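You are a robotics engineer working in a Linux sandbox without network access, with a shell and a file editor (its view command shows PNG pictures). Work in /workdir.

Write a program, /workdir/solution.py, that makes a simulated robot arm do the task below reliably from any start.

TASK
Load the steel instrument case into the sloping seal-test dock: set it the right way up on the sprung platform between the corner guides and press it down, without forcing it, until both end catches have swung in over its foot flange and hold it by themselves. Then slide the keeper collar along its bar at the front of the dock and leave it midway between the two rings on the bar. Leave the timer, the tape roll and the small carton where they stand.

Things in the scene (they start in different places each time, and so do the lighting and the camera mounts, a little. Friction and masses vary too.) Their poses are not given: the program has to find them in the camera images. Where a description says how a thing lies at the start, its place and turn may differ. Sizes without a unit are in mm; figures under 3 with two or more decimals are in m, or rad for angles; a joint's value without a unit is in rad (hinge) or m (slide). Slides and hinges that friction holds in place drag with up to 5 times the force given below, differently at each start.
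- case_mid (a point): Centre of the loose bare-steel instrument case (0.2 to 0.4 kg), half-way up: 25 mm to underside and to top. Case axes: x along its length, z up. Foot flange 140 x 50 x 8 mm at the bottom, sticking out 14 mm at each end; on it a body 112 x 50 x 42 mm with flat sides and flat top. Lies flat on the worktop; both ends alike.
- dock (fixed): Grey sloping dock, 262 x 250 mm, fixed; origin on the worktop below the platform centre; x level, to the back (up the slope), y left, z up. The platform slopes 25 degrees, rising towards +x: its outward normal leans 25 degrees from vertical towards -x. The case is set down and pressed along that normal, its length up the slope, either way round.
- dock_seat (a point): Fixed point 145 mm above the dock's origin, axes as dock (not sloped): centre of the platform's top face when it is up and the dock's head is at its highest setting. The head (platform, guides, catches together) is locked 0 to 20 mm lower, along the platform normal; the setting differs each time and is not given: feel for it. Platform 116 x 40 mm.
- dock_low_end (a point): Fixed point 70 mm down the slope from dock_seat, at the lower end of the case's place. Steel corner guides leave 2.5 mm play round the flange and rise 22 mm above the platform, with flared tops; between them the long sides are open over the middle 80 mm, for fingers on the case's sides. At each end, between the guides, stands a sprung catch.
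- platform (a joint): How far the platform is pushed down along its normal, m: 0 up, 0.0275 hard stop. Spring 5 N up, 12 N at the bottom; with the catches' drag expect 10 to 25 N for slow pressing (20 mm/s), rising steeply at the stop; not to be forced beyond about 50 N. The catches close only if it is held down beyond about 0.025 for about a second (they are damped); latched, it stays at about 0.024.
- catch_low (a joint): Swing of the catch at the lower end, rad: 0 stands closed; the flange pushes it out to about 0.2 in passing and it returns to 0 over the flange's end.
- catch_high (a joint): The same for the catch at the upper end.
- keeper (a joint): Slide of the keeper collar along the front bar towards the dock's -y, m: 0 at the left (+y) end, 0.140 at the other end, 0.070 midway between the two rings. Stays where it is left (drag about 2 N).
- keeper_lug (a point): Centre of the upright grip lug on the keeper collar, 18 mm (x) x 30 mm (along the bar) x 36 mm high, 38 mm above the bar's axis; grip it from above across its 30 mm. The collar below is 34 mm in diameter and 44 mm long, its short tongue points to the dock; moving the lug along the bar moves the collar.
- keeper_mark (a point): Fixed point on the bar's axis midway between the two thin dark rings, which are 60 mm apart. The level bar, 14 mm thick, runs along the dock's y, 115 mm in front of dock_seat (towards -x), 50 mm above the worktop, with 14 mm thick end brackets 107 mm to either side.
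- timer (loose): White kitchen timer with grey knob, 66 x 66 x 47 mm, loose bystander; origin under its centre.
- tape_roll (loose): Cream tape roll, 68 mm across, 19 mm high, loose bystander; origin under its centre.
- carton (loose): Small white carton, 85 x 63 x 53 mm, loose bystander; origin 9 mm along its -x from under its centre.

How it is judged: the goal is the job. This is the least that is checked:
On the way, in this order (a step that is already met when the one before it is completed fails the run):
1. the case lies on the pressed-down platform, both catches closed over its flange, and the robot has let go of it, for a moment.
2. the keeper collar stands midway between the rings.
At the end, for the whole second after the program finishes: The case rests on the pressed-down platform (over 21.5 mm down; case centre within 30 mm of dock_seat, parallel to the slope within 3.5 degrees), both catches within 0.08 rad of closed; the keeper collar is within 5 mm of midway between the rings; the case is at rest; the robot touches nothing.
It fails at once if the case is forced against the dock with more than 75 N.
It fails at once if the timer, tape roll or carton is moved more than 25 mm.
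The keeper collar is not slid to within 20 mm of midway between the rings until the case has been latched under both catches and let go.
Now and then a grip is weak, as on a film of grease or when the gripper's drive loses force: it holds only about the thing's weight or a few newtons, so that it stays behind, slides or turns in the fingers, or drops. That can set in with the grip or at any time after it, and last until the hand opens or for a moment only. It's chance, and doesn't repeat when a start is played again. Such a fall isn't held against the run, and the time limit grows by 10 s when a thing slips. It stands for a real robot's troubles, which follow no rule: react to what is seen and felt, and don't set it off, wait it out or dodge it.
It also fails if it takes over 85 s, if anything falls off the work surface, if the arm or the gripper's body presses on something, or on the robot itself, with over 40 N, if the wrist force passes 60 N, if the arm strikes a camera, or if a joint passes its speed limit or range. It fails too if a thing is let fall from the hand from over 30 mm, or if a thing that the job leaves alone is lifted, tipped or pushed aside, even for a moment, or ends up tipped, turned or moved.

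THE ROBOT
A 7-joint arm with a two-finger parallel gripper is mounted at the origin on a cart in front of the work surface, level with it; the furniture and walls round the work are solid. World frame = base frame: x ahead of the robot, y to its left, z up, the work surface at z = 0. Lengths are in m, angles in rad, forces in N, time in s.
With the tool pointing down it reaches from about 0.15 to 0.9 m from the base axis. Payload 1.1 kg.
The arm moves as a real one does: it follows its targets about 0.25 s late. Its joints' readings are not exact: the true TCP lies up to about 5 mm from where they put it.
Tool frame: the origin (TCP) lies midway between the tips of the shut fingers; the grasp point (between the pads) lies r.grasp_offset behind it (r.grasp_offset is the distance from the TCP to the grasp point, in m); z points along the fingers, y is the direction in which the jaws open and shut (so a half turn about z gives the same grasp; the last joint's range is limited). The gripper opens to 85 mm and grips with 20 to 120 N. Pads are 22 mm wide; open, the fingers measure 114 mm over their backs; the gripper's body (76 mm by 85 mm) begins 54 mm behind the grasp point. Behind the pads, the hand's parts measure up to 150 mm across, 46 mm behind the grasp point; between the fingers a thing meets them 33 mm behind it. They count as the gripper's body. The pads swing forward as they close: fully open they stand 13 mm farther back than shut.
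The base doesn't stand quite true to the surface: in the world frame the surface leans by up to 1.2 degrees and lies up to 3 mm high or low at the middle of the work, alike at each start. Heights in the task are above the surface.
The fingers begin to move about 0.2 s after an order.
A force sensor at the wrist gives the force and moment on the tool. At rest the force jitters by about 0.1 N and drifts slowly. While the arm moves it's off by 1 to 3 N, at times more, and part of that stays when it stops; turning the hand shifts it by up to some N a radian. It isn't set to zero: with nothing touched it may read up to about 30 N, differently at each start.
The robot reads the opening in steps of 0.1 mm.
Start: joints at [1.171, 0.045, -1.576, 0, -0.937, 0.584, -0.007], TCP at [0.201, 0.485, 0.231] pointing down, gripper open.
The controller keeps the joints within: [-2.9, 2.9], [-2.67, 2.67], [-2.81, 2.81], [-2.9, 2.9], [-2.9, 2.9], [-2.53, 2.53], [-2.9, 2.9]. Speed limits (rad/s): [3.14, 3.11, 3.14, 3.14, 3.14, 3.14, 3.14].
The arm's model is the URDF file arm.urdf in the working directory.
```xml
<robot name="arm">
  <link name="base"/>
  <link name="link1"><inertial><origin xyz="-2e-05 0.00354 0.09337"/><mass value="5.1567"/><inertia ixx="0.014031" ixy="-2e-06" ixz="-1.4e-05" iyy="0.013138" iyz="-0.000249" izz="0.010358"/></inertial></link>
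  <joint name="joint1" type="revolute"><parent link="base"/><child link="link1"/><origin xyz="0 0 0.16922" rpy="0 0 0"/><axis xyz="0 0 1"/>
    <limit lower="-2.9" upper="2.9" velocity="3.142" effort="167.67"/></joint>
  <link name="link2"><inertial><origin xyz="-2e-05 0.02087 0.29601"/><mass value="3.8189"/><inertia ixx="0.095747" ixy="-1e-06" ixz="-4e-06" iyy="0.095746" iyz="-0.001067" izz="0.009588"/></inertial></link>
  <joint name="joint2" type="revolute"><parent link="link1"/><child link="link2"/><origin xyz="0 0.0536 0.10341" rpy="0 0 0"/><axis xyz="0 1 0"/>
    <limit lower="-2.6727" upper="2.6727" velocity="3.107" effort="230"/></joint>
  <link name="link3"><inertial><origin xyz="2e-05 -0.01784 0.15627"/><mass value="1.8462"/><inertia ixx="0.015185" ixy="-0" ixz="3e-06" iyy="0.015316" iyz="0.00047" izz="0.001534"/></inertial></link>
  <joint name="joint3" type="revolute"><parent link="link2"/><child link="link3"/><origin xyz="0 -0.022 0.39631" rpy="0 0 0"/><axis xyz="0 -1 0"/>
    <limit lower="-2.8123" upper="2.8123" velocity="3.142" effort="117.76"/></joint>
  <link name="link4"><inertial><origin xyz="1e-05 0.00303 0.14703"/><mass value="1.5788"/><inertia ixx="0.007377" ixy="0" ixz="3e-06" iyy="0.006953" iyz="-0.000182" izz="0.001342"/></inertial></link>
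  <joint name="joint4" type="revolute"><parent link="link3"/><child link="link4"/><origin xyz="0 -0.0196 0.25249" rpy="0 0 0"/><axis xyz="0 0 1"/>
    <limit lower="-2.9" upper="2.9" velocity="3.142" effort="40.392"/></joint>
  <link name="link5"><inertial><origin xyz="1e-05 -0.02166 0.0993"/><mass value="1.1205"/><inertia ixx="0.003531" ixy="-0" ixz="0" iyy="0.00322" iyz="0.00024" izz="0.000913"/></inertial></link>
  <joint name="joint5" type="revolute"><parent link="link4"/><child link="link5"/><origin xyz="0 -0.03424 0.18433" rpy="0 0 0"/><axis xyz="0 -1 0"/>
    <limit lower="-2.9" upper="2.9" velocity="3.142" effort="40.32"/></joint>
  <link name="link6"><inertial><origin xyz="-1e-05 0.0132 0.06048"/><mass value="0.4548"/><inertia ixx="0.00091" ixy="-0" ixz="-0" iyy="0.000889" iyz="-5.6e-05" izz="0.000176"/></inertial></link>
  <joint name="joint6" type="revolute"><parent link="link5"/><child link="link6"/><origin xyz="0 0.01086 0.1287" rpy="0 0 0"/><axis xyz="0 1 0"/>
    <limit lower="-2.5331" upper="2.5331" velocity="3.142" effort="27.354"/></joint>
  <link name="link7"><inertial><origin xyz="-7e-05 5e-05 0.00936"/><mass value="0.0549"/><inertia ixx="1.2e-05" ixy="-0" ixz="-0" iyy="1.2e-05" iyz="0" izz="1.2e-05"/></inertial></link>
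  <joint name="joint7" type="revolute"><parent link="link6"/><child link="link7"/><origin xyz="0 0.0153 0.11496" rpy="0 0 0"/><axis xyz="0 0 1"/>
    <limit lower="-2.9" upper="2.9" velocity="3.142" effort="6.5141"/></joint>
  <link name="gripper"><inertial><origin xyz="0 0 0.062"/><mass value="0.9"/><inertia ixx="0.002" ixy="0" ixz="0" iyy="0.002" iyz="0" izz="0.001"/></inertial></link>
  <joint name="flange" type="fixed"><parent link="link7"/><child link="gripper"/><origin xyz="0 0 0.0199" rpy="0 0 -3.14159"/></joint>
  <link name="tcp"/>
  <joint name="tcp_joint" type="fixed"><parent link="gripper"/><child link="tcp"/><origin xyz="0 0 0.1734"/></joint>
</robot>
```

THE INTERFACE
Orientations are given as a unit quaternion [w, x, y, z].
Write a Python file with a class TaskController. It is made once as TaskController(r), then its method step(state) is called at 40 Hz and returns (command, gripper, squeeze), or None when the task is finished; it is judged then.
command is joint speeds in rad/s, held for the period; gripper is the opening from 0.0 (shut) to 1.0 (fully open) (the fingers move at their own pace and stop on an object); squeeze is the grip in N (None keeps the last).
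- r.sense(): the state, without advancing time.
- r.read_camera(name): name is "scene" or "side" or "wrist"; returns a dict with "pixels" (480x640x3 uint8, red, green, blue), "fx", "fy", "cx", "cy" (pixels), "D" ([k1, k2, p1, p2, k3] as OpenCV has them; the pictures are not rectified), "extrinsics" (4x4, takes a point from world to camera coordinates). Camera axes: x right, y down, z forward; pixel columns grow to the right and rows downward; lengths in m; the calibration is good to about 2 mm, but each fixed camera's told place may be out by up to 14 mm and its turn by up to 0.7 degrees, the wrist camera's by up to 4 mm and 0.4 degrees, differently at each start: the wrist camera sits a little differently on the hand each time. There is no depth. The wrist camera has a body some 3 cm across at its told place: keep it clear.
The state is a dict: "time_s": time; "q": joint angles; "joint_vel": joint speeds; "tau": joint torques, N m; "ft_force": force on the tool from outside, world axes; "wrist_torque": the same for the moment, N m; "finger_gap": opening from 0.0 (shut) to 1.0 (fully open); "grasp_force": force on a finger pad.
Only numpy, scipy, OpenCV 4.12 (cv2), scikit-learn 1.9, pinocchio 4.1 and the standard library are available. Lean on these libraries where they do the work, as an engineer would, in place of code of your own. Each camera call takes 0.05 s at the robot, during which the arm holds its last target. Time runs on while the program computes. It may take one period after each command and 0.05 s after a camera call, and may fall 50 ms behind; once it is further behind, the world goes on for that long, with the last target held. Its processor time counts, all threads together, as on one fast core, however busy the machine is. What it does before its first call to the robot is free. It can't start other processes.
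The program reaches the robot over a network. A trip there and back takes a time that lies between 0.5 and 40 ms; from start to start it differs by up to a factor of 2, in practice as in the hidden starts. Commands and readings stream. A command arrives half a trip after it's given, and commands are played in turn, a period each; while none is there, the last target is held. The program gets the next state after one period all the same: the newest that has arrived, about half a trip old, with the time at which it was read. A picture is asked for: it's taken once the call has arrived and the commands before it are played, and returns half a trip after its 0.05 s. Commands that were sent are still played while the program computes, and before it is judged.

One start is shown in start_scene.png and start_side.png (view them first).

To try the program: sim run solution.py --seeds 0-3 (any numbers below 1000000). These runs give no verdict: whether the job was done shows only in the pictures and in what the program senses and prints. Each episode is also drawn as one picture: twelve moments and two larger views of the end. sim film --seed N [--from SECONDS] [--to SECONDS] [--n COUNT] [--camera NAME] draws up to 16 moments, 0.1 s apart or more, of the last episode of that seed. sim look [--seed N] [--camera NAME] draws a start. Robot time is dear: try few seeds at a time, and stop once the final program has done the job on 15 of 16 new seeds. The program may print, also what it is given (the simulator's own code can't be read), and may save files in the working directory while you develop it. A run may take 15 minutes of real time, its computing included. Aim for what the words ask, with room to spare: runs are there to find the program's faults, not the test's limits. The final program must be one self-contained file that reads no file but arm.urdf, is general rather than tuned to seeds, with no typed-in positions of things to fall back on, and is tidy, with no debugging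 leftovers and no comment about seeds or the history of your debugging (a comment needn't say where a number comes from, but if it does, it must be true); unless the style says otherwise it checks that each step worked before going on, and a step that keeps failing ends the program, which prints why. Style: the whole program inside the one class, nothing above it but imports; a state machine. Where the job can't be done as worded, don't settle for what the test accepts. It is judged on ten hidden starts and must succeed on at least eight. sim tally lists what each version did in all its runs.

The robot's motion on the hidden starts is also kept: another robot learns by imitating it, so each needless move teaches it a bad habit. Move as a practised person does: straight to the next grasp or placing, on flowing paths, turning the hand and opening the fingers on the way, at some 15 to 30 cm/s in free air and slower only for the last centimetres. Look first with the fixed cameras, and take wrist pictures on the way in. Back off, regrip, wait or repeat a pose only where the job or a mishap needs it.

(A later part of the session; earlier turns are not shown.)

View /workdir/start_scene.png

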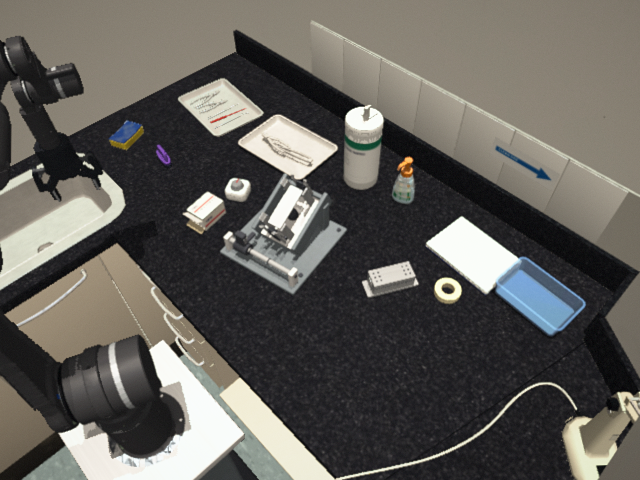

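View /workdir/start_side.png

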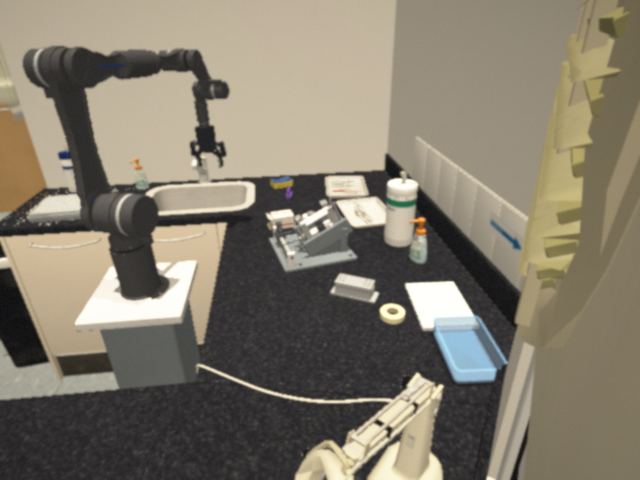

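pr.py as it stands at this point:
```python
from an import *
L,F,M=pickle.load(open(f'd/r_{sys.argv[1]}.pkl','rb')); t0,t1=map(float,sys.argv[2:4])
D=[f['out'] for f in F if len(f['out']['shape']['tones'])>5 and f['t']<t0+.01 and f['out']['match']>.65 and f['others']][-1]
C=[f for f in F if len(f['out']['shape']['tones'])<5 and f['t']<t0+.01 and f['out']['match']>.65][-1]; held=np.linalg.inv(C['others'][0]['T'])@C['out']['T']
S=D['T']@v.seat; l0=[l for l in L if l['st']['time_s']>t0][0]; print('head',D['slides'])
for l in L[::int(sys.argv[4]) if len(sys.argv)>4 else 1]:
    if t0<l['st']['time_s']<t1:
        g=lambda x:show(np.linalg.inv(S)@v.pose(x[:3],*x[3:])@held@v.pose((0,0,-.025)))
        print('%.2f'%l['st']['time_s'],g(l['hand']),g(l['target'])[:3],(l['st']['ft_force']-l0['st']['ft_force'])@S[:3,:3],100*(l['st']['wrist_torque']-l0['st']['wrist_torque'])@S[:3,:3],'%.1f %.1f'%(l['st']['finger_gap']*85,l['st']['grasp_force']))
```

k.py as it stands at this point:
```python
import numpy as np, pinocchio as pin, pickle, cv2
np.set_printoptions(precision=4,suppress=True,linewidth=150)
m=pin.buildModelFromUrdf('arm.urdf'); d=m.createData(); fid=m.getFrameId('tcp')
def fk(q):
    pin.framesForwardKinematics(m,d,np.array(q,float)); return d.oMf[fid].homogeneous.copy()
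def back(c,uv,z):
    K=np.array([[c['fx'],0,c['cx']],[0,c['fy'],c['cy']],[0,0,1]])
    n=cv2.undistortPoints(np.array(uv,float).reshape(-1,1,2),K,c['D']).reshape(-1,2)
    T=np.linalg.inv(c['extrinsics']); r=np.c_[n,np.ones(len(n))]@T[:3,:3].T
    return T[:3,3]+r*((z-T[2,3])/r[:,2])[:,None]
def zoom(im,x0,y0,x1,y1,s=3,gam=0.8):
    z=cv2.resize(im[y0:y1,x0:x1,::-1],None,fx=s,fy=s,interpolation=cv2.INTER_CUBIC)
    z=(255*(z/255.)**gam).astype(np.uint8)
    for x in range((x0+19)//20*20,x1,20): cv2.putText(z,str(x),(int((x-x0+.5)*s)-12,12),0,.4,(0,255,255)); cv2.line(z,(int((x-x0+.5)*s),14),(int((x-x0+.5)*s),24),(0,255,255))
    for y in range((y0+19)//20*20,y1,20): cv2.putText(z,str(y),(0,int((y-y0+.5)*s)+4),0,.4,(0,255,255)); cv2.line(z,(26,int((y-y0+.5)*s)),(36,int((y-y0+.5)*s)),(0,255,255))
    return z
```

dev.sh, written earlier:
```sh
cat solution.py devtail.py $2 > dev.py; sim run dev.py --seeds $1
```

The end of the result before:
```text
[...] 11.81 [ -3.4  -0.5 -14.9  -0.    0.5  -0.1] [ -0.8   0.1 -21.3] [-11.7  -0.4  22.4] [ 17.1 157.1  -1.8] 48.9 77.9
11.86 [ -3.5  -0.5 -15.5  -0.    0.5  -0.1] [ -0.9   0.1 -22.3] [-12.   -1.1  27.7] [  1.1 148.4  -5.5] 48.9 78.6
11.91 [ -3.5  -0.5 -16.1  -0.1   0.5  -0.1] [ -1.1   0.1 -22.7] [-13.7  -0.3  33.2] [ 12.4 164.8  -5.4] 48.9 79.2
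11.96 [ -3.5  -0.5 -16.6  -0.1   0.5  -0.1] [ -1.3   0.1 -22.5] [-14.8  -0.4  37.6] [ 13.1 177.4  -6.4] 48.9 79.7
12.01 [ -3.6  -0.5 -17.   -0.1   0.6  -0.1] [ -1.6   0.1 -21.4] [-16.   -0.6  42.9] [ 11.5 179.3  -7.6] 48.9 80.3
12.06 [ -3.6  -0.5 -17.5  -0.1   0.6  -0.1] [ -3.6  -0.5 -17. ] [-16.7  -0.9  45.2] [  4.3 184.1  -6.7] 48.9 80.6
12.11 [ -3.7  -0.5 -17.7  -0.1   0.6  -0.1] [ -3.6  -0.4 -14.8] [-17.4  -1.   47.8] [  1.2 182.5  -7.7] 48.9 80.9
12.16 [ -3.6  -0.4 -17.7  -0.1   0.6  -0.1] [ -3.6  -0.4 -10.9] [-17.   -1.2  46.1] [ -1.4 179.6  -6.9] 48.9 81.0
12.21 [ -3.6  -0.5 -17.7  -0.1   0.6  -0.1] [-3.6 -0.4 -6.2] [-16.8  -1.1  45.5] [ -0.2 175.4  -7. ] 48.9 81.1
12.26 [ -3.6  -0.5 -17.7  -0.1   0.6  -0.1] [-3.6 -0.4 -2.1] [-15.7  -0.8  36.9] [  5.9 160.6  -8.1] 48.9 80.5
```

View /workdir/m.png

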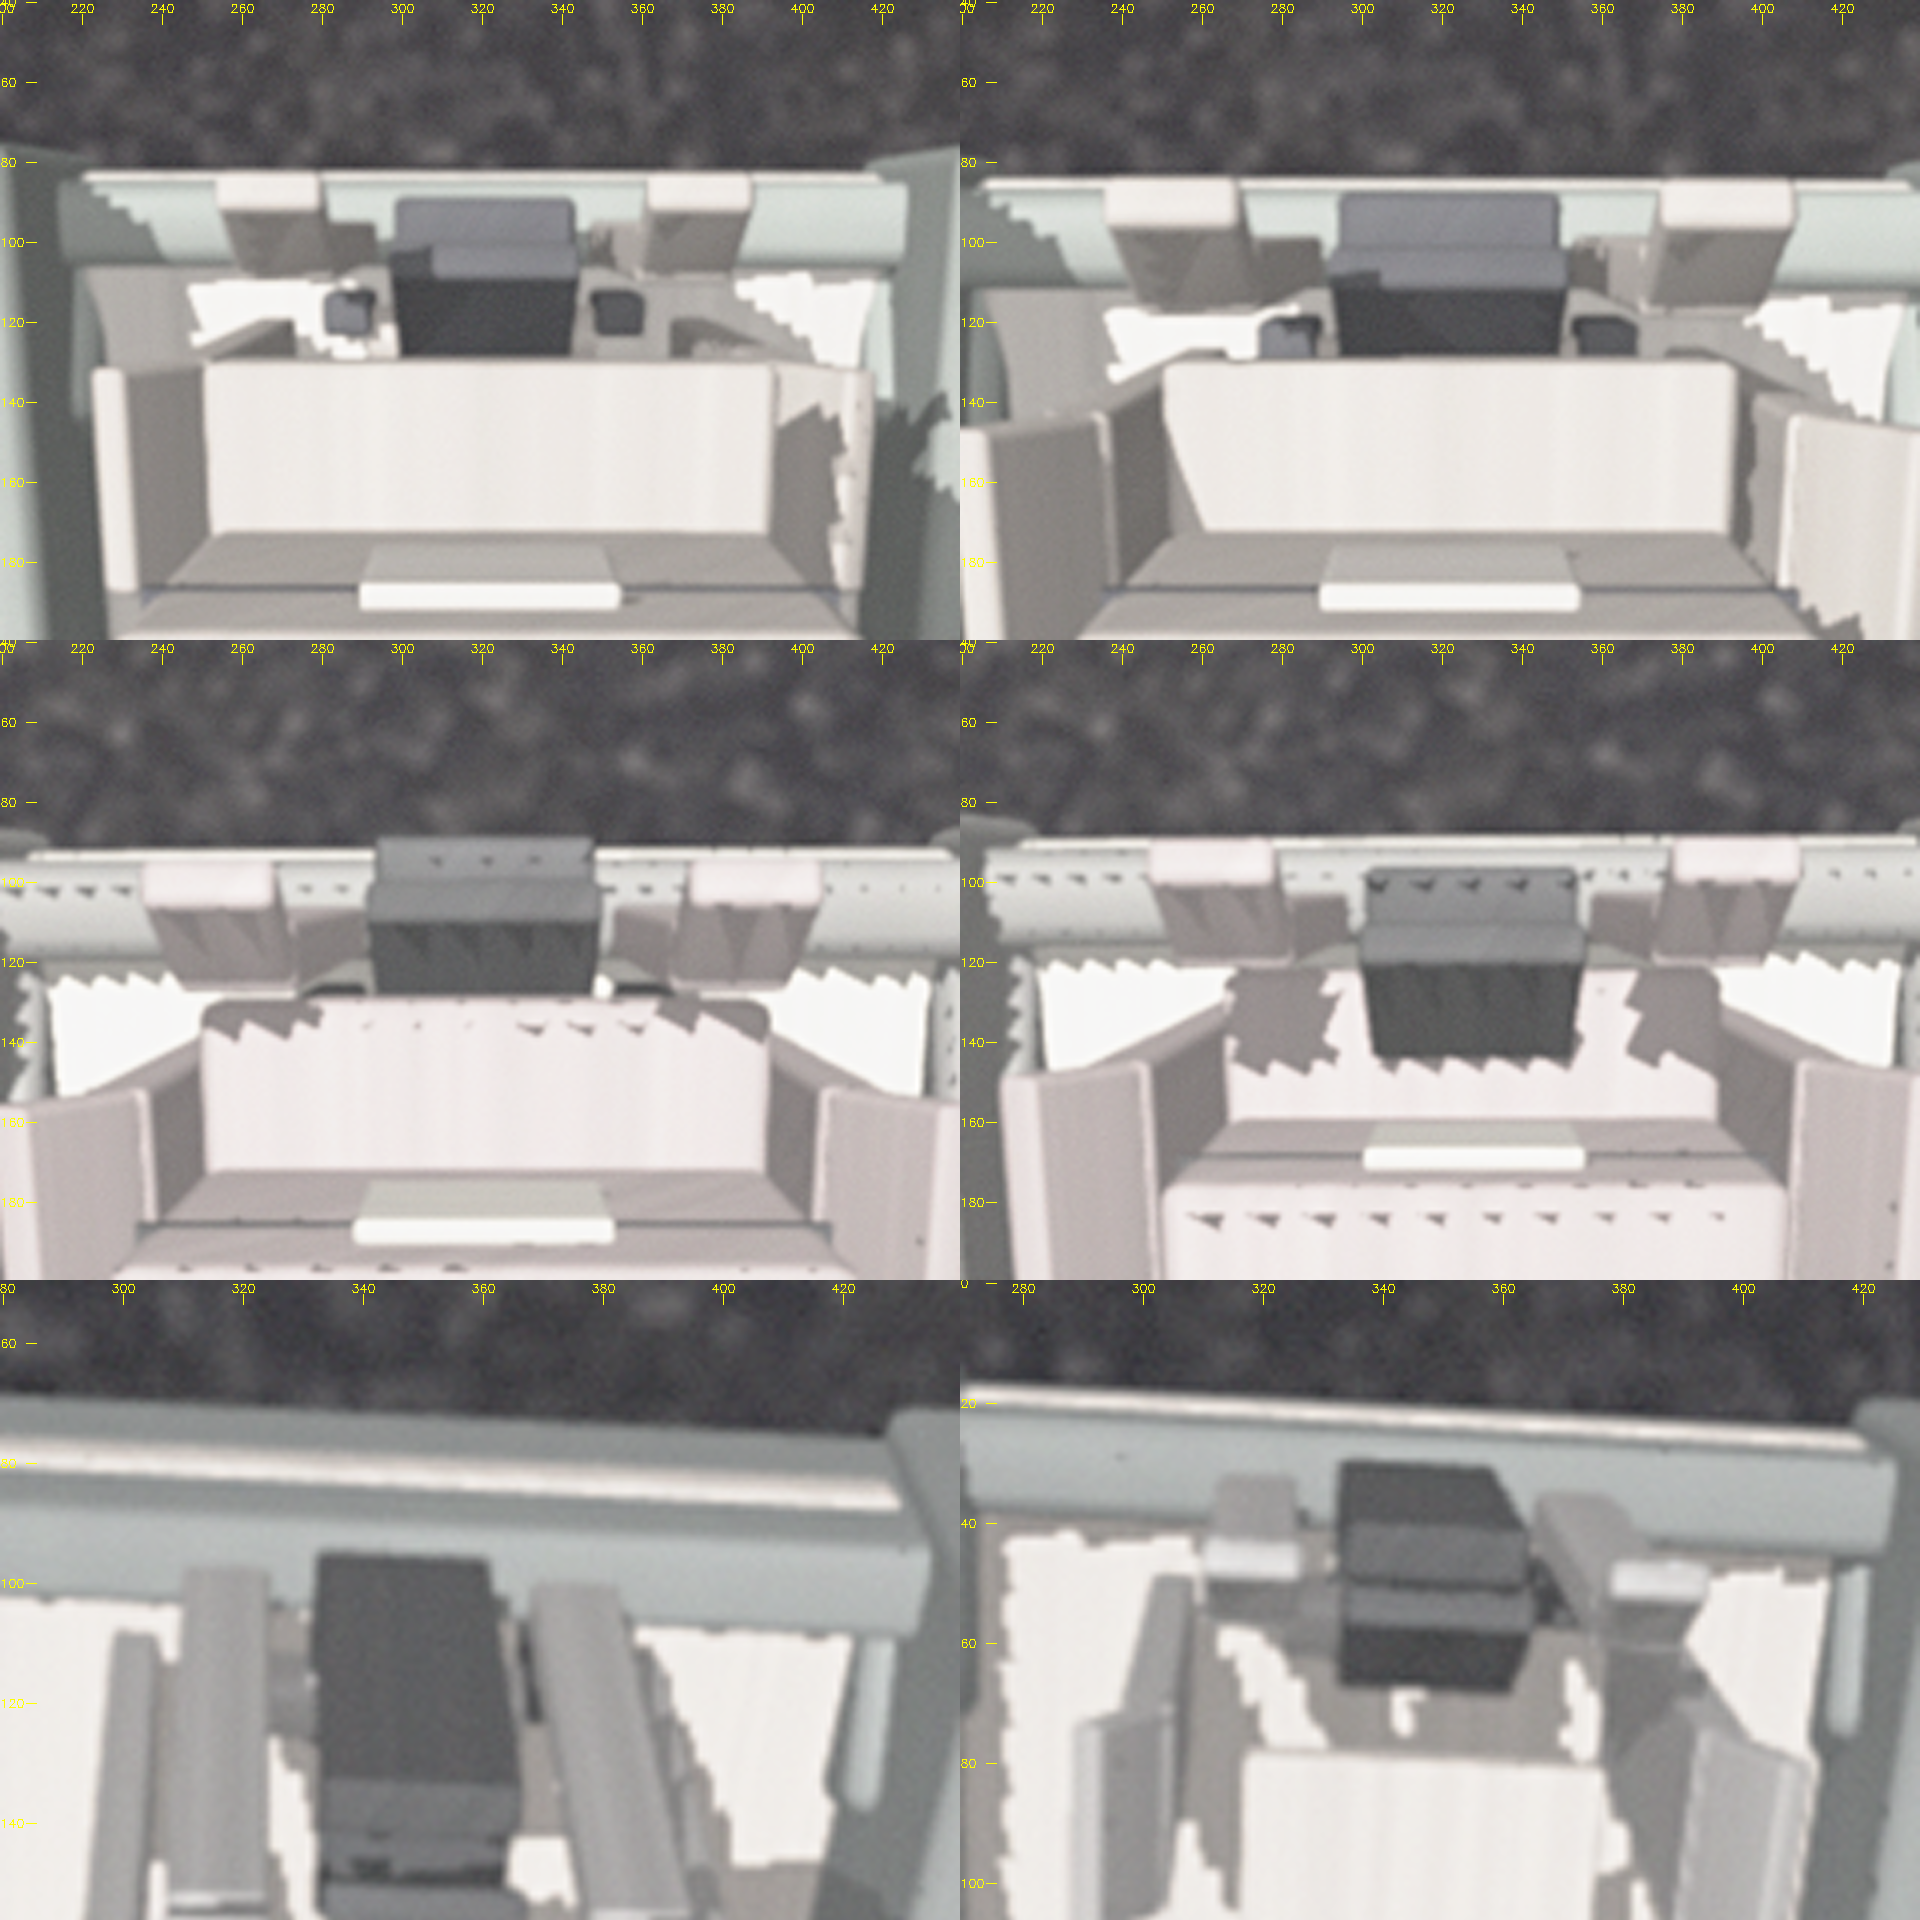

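```bash
cd /workdir; cat > exp1.py <<'E'

Base2=TaskController
class TaskController(Base2):
    def press(s):
        S=s.dock["T"]@s.seat; head=s.dock["slides"][0]
        h=s.height_of_case(s.pose(s.target[:3],*s.target[3:])); cur=np.array([0.,h,0.]); zero=None
        def go(x,n,pitch,speed,lim=36):
            goal=np.array([x,head+n,pitch]); i=0
            while True:
                d=goal-cur; L=np.linalg.norm(d*[1,1,.07])
                if L<1e-5 or (zero is not None and np.linalg.norm(s.force-zero)>lim): break
                cur[:]+=d*min(1,speed*s.DT/L)
                s.target=s.to_vector(S@s.pose((cur[0],0,cur[1]+.025),pitch=cur[2])@np.linalg.inv(s.held)); yield
            yield from s.wait(.5); held=s.held; s.look_at_held(); s.held=held
            a=s.to_vector(np.linalg.inv(S)@s.hand@s.held)
            print('%.1f'%s.state['time_s'],(x,n,pitch),'x %.1f n %.1f pitch %.2f'%(a[0]*1e3,(a[2]-.025-head)*1e3,np.degrees(a[4])),None if zero is None else ((s.force-zero)@S[:3,:3]).round(1))
        yield from go(-.002,.004,0,.03); zero=s.force.copy()
        yield from go(-.002,-.005,0,.01)
        yield from go(.003,-.005,0,.005)
        yield from go(.006,-.005,0,.005)
        yield from go(.002,-.010,0,.005)
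        yield from go(.002,-.016,0,.005)
        yield from go(.002,-.024,0,.005)
        yield from go(0,.0,0,.03,99)
        return None
E
bash dev.sh 2-2 exp1.py; python pr.py 3 8 16 5;  python -c "
from k import *
L,F,M=pickle.load(open('d/r_3.pkl','rb')); P=[f for f in F if f['t']>7.3][::2]
a=[zoom(f['pic']['pixels'],230,50,410,170,3) for f in P]; a+=[a[0]*0]*(9-len(a))
cv2.imwrite('m.png',np.vstack([np.hstack(a[i:i+3]) for i in (0,3,6)]))"
```

View /workdir/m.png

```text
seed 2: ran (18.57 s)
  peaks (forces smoothed over 0.04 s; joint_speed as a share of its limit): {'wrist_N': 41.89, 'joint_speed': 0.34}
  printed:
    8.5 (-0.002, 0.004, 0) x -1.1 n 4.9 pitch -0.09 None
    10.0 (-0.002, -0.005, 0) x -1.4 n -4.3 pitch -0.05 [-1.6 -0.   9. ]
    11.6 (0.003, -0.005, 0) x -2.4 n -7.1 pitch 0.39 [-10.2   2.   15.9]
    12.7 (0.006, -0.005, 0) x -2.1 n -7.3 pitch 0.75 [-17.1   2.3  22.5]
    14.6 (0.002, -0.01, 0) x -3.1 n -9.1 pitch 0.76 [-14.8  -1.3  26.2]
    15.6 (0.002, -0.016, 0) x -3.2 n -10.4 pitch 0.79 [-17.2  -2.1  39.2]
    16.2 (0.002, -0.024, 0) x -3.2 n -10.5 pitch 0.79 [-17.1  -2.4  39. ]
    17.2 (0, 0.0, 0) x -1.1 n -3.8 pitch 0.18 [-4.7 -0.1  6.6]
    log 3
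seed 2 drawn, picture: /workdir/pics/film_8_2.png
1 run
head [-0.   0.1]
8.03 [-0.6  0.5  6.5  0.  -0.1  0. ] [-2.  -0.  -1.7] [0. 0. 0.] [0. 0. 0.] 48.9 75.7
8.15 [-0.9  0.2  2.8  0.  -0.1  0. ] [-2.  -0.  -1.7] [ 0.2 -0.2 -0.2] [-0.4 -0.8 -1.6] 48.9 75.7
8.28 [-1.3  0.1  0.2 -0.  -0.   0. ] [-2.  -0.  -1.7] [-0.3 -0.1 -0.3] [-0.8 -0.8 -0.7] 48.9 75.7
8.40 [-1.2  0.1 -0.6 -0.  -0.1  0. ] [-2.  -0.  -1.7] [ 0.   0.1 -0.3] [ 1.1 -0.1 -1.2] 48.9 75.7
8.53 [-1.   0.1 -0.8 -0.  -0.1  0. ] [-2.   0.  -1.9] [ 0.1  0.1 -0.4] [ 0.6 -1.4 -1.4] 48.9 75.7
8.72 [-1.1  0.1 -1.  -0.  -0.1  0. ] [-2.  -0.  -3.2] [-0.   0.  -0.3] [-0.4 -0.3 -2.5] 48.9 75.7
8.84 [-1.   0.2 -1.5 -0.  -0.1  0. ] [-2.   0.  -4.4] [-0.  -0.1 -0.1] [-0.2 -0.8 -0.3] 48.9 75.7
8.97 [-1.1  0.1 -2.5 -0.  -0.1  0. ] [-2.  -0.  -5.7] [-0.1  0.  -0.4] [ 0.3 -1.2 -1.3] 48.9 75.7
9.09 [-1.2  0.1 -3.7 -0.  -0.1  0. ] [-2.  -0.  -6.9] [-0.1 -0.1 -0.3] [ 0.7 -0.8 -1.6] 48.9 75.7
9.22 [-1.1  0.1 -4.9 -0.  -0.1  0. ] [-2.  -0.  -8.2] [ 0.3  0.  -0.3] [ 1.5 -7.  -1.4] 48.9 75.7
9.34 [-0.9  0.2 -5.8 -0.  -0.1  0. ] [-2.   0.  -9.4] [ 0.5 -0.1  4.6] [ 2.9 14.2 -0. ] 48.9 76.0
9.47 [-0.9  0.2 -6.9 -0.  -0.1  0. ] [ -2.   -0.  -10.7] [-0.   0.   5.3] [ 6.2 24.3  0.3] 48.9 76.1
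9.59 [-0.9  0.2 -8.2 -0.  -0.1  0. ] [ -2.   -0.  -10.7] [-0.4 -0.4  6. ] [ 2.3 28.3  0.3] 48.9 76.2
9.72 [-1.   0.2 -9.2 -0.  -0.1  0. ] [ -2.   -0.  -10.7] [-0.7 -0.2  8.1] [ 4.3 30.3 -1.3] 48.9 76.3
9.84 [-1.2  0.2 -9.7 -0.  -0.1  0. ] [ -2.   -0.  -10.7] [-1.3 -0.1  8.4] [ 5.9 34.5 -2.4] 48.9 76.4
9.97 [-1.3  0.2 -9.9 -0.  -0.1  0. ] [ -2.   -0.  -10.7] [-1.6 -0.1  8.7] [ 8.1 38.5 -2.7] 48.9 76.4
10.16 [ -1.4   0.2 -10.   -0.   -0.1   0. ] [ -1.4  -0.  -10.7] [-1.6  0.1  8.8] [ 7.2 37.3 -3.4] 48.9 76.4
10.28 [ -1.5   0.1 -10.1  -0.   -0.    0. ] [ -0.8  -0.  -10.7] [-1.5  0.1  8.6] [ 8.5 37.6 -3.2] 48.9 76.5
10.41 [ -1.6   0.  -10.5  -0.   -0.    0. ] [ -0.1  -0.  -10.7] [-2.1  0.7  9.3] [22.3 46.1 -3.8] 48.9 76.5
10.53 [ -1.9  -0.2 -10.9  -0.    0.   -0. ] [  0.5  -0.  -10.7] [-2.4  0.9  9.5] [26.2 49.9 -3.5] 48.9 76.6
10.66 [ -2.2  -0.4 -11.4  -0.    0.1  -0. ] [  1.1  -0.  -10.7] [-2.5  1.1  9.8] [28.5 52.  -2.5] 48.9 76.7
10.78 [ -2.5  -0.7 -11.9  -0.    0.1  -0.1] [  1.7   0.  -10.7] [-2.8  1.  10.5] [31.3 52.9 -2.5] 48.9 76.7
10.91 [ -2.6  -0.8 -12.3  -0.    0.2  -0.1] [  2.4  -0.  -10.7] [-5.1  1.2 11.6] [39.1 88.  -2. ] 48.9 76.9
11.03 [ -2.6  -0.9 -12.5   0.    0.2  -0.1] [  3.    0.  -10.7] [-6.9  1.6 12.8] [ 47.5 111.1  -0.5] 48.9 77.1
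11.16 [ -2.6  -1.1 -12.6   0.1   0.3  -0.1] [  3.    0.  -10.7] [-8.8  2.1 14.7] [ 55.2 131.2   3.9] 48.9 77.3
11.28 [ -2.6  -1.2 -12.7   0.1   0.4  -0.2] [  3.    0.  -10.7] [-9.9  2.2 15.7] [ 57.  143.4   4.6] 48.9 77.4
11.41 [ -2.6  -1.2 -12.7   0.1   0.4  -0.2] [  3.    0.  -10.7] [-10.3   2.1  16.2] [ 58.5 147.4   4.8] 48.9 77.4
11.53 [ -2.6  -1.2 -12.7   0.1   0.4  -0.2] [  3.    0.  -10.7] [-10.1   2.   15.5] [ 56.1 144.3   4. ] 48.9 77.5
11.72 [ -2.6  -1.2 -12.7   0.1   0.4  -0.2] [  3.6  -0.  -10.7] [-10.4   2.   15.9] [ 56.  149.6   5.3] 48.9 77.4
11.85 [ -2.6  -1.2 -12.8   0.1   0.4  -0.2] [  4.2   0.  -10.7] [-10.8   1.9  16.3] [ 53.5 155.1   4.4] 48.9 77.4
11.97 [ -2.5  -1.4 -12.8   0.1   0.5  -0.2] [  4.9  -0.  -10.7] [-12.1   2.5  17.2] [ 66.1 171.8   9.4] 48.9 77.7
12.10 [ -2.5  -1.4 -12.9   0.1   0.5  -0.2] [  5.5  -0.  -10.7] [-13.7   2.3  19. ] [ 61.6 186.9   9.9] 48.9 77.7
12.22 [ -2.4  -1.5 -12.9   0.1   0.6  -0.2] [  6.   -0.  -10.7] [-15.    2.3  20.3] [ 63.8 200.3  11.7] 48.9 77.9
12.35 [ -2.4  -1.6 -12.9   0.1   0.7  -0.3] [  6.   -0.  -10.7] [-16.1   2.4  21.4] [ 65.9 211.2  12.8] 48.9 78.0
12.47 [ -2.4  -1.6 -13.    0.1   0.7  -0.3] [  6.   -0.  -10.7] [-16.8   2.4  21.8] [ 65.3 216.3  12.3] 48.9 78.0
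12.60 [ -2.4  -1.6 -13.    0.1   0.7  -0.3] [  6.   -0.  -10.7] [-17.1   2.3  22. ] [ 65.2 218.2  12.5] 48.9 78.1
12.72 [ -2.4  -1.7 -13.    0.1   0.7  -0.3] [  5.9   0.  -10.8] [-17.    2.3  22.1] [ 65.1 217.9  12.7] 48.9 78.1
12.92 [ -2.4  -1.7 -13.    0.1   0.8  -0.3] [  5.5  -0.  -11.3] [-17.2   2.4  22.3] [ 63.5 218.7  13.9] 48.9 78.1
13.04 [ -2.4  -1.6 -13.    0.1   0.7  -0.3] [  5.1  -0.  -11.7] [-16.3   2.   21.8] [ 57.1 207.8   8.6] 48.9 78.1
13.17 [ -2.4  -1.6 -13.1   0.1   0.8  -0.3] [  4.8  -0.  -12.2] [-16.1   1.8  23. ] [ 53.  198.3   9. ] 48.9 78.1
13.29 [ -2.5  -1.7 -13.1   0.1   0.8  -0.3] [  4.4  -0.  -12.7] [-15.8   1.4  23. ] [ 42.2 193.2   6.2] 48.9 78.2
13.42 [ -2.6  -1.7 -13.3   0.1   0.8  -0.3] [  4.    0.  -13.2] [-15.9   0.8  23.7] [ 34.6 187.2   4.5] 48.9 78.3
13.54 [ -2.7  -1.7 -13.4   0.1   0.8  -0.3] [  3.6  -0.  -13.7] [-15.8   0.7  23.4] [ 29.8 186.4   2.4] 48.9 78.3
13.67 [ -2.8  -1.7 -13.5   0.1   0.8  -0.3] [  3.2  -0.  -14.2] [-15.6   0.7  23.3] [ 31.4 183.9   2.9] 48.9 78.3
13.79 [ -2.9  -1.7 -13.7   0.1   0.8  -0.3] [  2.8  -0.  -14.7] [-15.7   0.5  23.3] [ 30.9 183.    2.9] 48.9 78.3
13.92 [ -2.9  -1.7 -13.8   0.1   0.8  -0.3] [  2.4   0.  -15.2] [-16.5   0.5  24.4] [ 24.3 196.    2.6] 48.9 78.3
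14.04 [ -3.1  -1.7 -14.1   0.    0.8  -0.3] [  2.    0.  -15.7] [-16.2   0.2  24.5] [ 20.1 188.2   0.4] 48.9 78.4
14.17 [ -3.3  -1.7 -14.5   0.    0.8  -0.3] [  2.   -0.  -15.7] [-14.9  -0.3  24.7] [ 10.8 172.2  -2.9] 48.9 78.5
14.29 [ -3.4  -1.7 -14.7  -0.    0.8  -0.3] [  2.   -0.  -15.7] [-14.9  -0.9  25.4] [ -0.4 169.9  -4.2] 48.9 78.5
14.42 [ -3.4  -1.6 -14.7  -0.    0.8  -0.3] [  2.   -0.  -15.7] [-15.   -1.   26.5] [ -5.7 171.1  -4.6] 48.9 78.5
14.54 [ -3.3  -1.6 -14.8  -0.    0.8  -0.3] [  2.   -0.  -15.7] [-14.8  -1.3  25.6] [ -9.4 166.8  -6. ] 48.9 78.6
14.73 [ -3.4  -1.6 -14.8  -0.    0.8  -0.3] [  2.   -0.  -16.2] [-14.7  -1.3  26. ] [-10.5 167.6  -6.4] 48.9 78.6
14.86 [ -3.4  -1.6 -14.8  -0.    0.8  -0.3] [  2.   -0.  -16.8] [-14.8  -1.1  26.9] [ -8.  166.7  -6.8] 48.9 78.6
14.98 [ -3.4  -1.6 -15.1  -0.    0.8  -0.3] [  2.    0.  -17.4] [-15.3  -1.6  29.2] [-15.1 166.4 -12.3] 48.9 78.9
15.11 [ -3.4  -1.5 -15.5  -0.    0.8  -0.3] [  2.    0.  -18.1] [-16.   -2.1  32.4] [-29.6 170.3 -14.1] 48.9 79.2
15.23 [ -3.5  -1.5 -15.8  -0.    0.8  -0.3] [  2.    0.  -18.1] [-16.4  -2.6  35.8] [-38.2 175.8 -13.9] 48.9 79.5
15.36 [ -3.5  -1.5 -16.1  -0.    0.8  -0.3] [  2.    0.  -18.1] [-17.1  -1.9  38.6] [-24.5 182.8 -12.2] 48.9 79.9
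15.48 [ -3.5  -1.5 -16.1  -0.    0.8  -0.3] [  2.    0.  -18.1] [-17.2  -2.1  39.4] [-28.6 183.2 -12.2] 48.9 80.0
15.61 [ -3.5  -1.5 -16.1  -0.    0.8  -0.3] [  2.    0.  -18.1] [-17.3  -2.1  40.1] [-29.2 185.  -12.6] 48.9 80.0
15.80 [ -3.5  -1.5 -16.2  -0.    0.8  -0.3] [  2.    0.  -18.1] [-16.9  -2.4  38.6] [-34.  182.2 -12.1] 48.9 80.1
15.93 [ -3.5  -1.4 -16.2  -0.    0.8  -0.3] [  2.    0.  -18.1] [-16.9  -2.5  38.6] [-33.5 183.1 -12.3] 48.9 80.1
```

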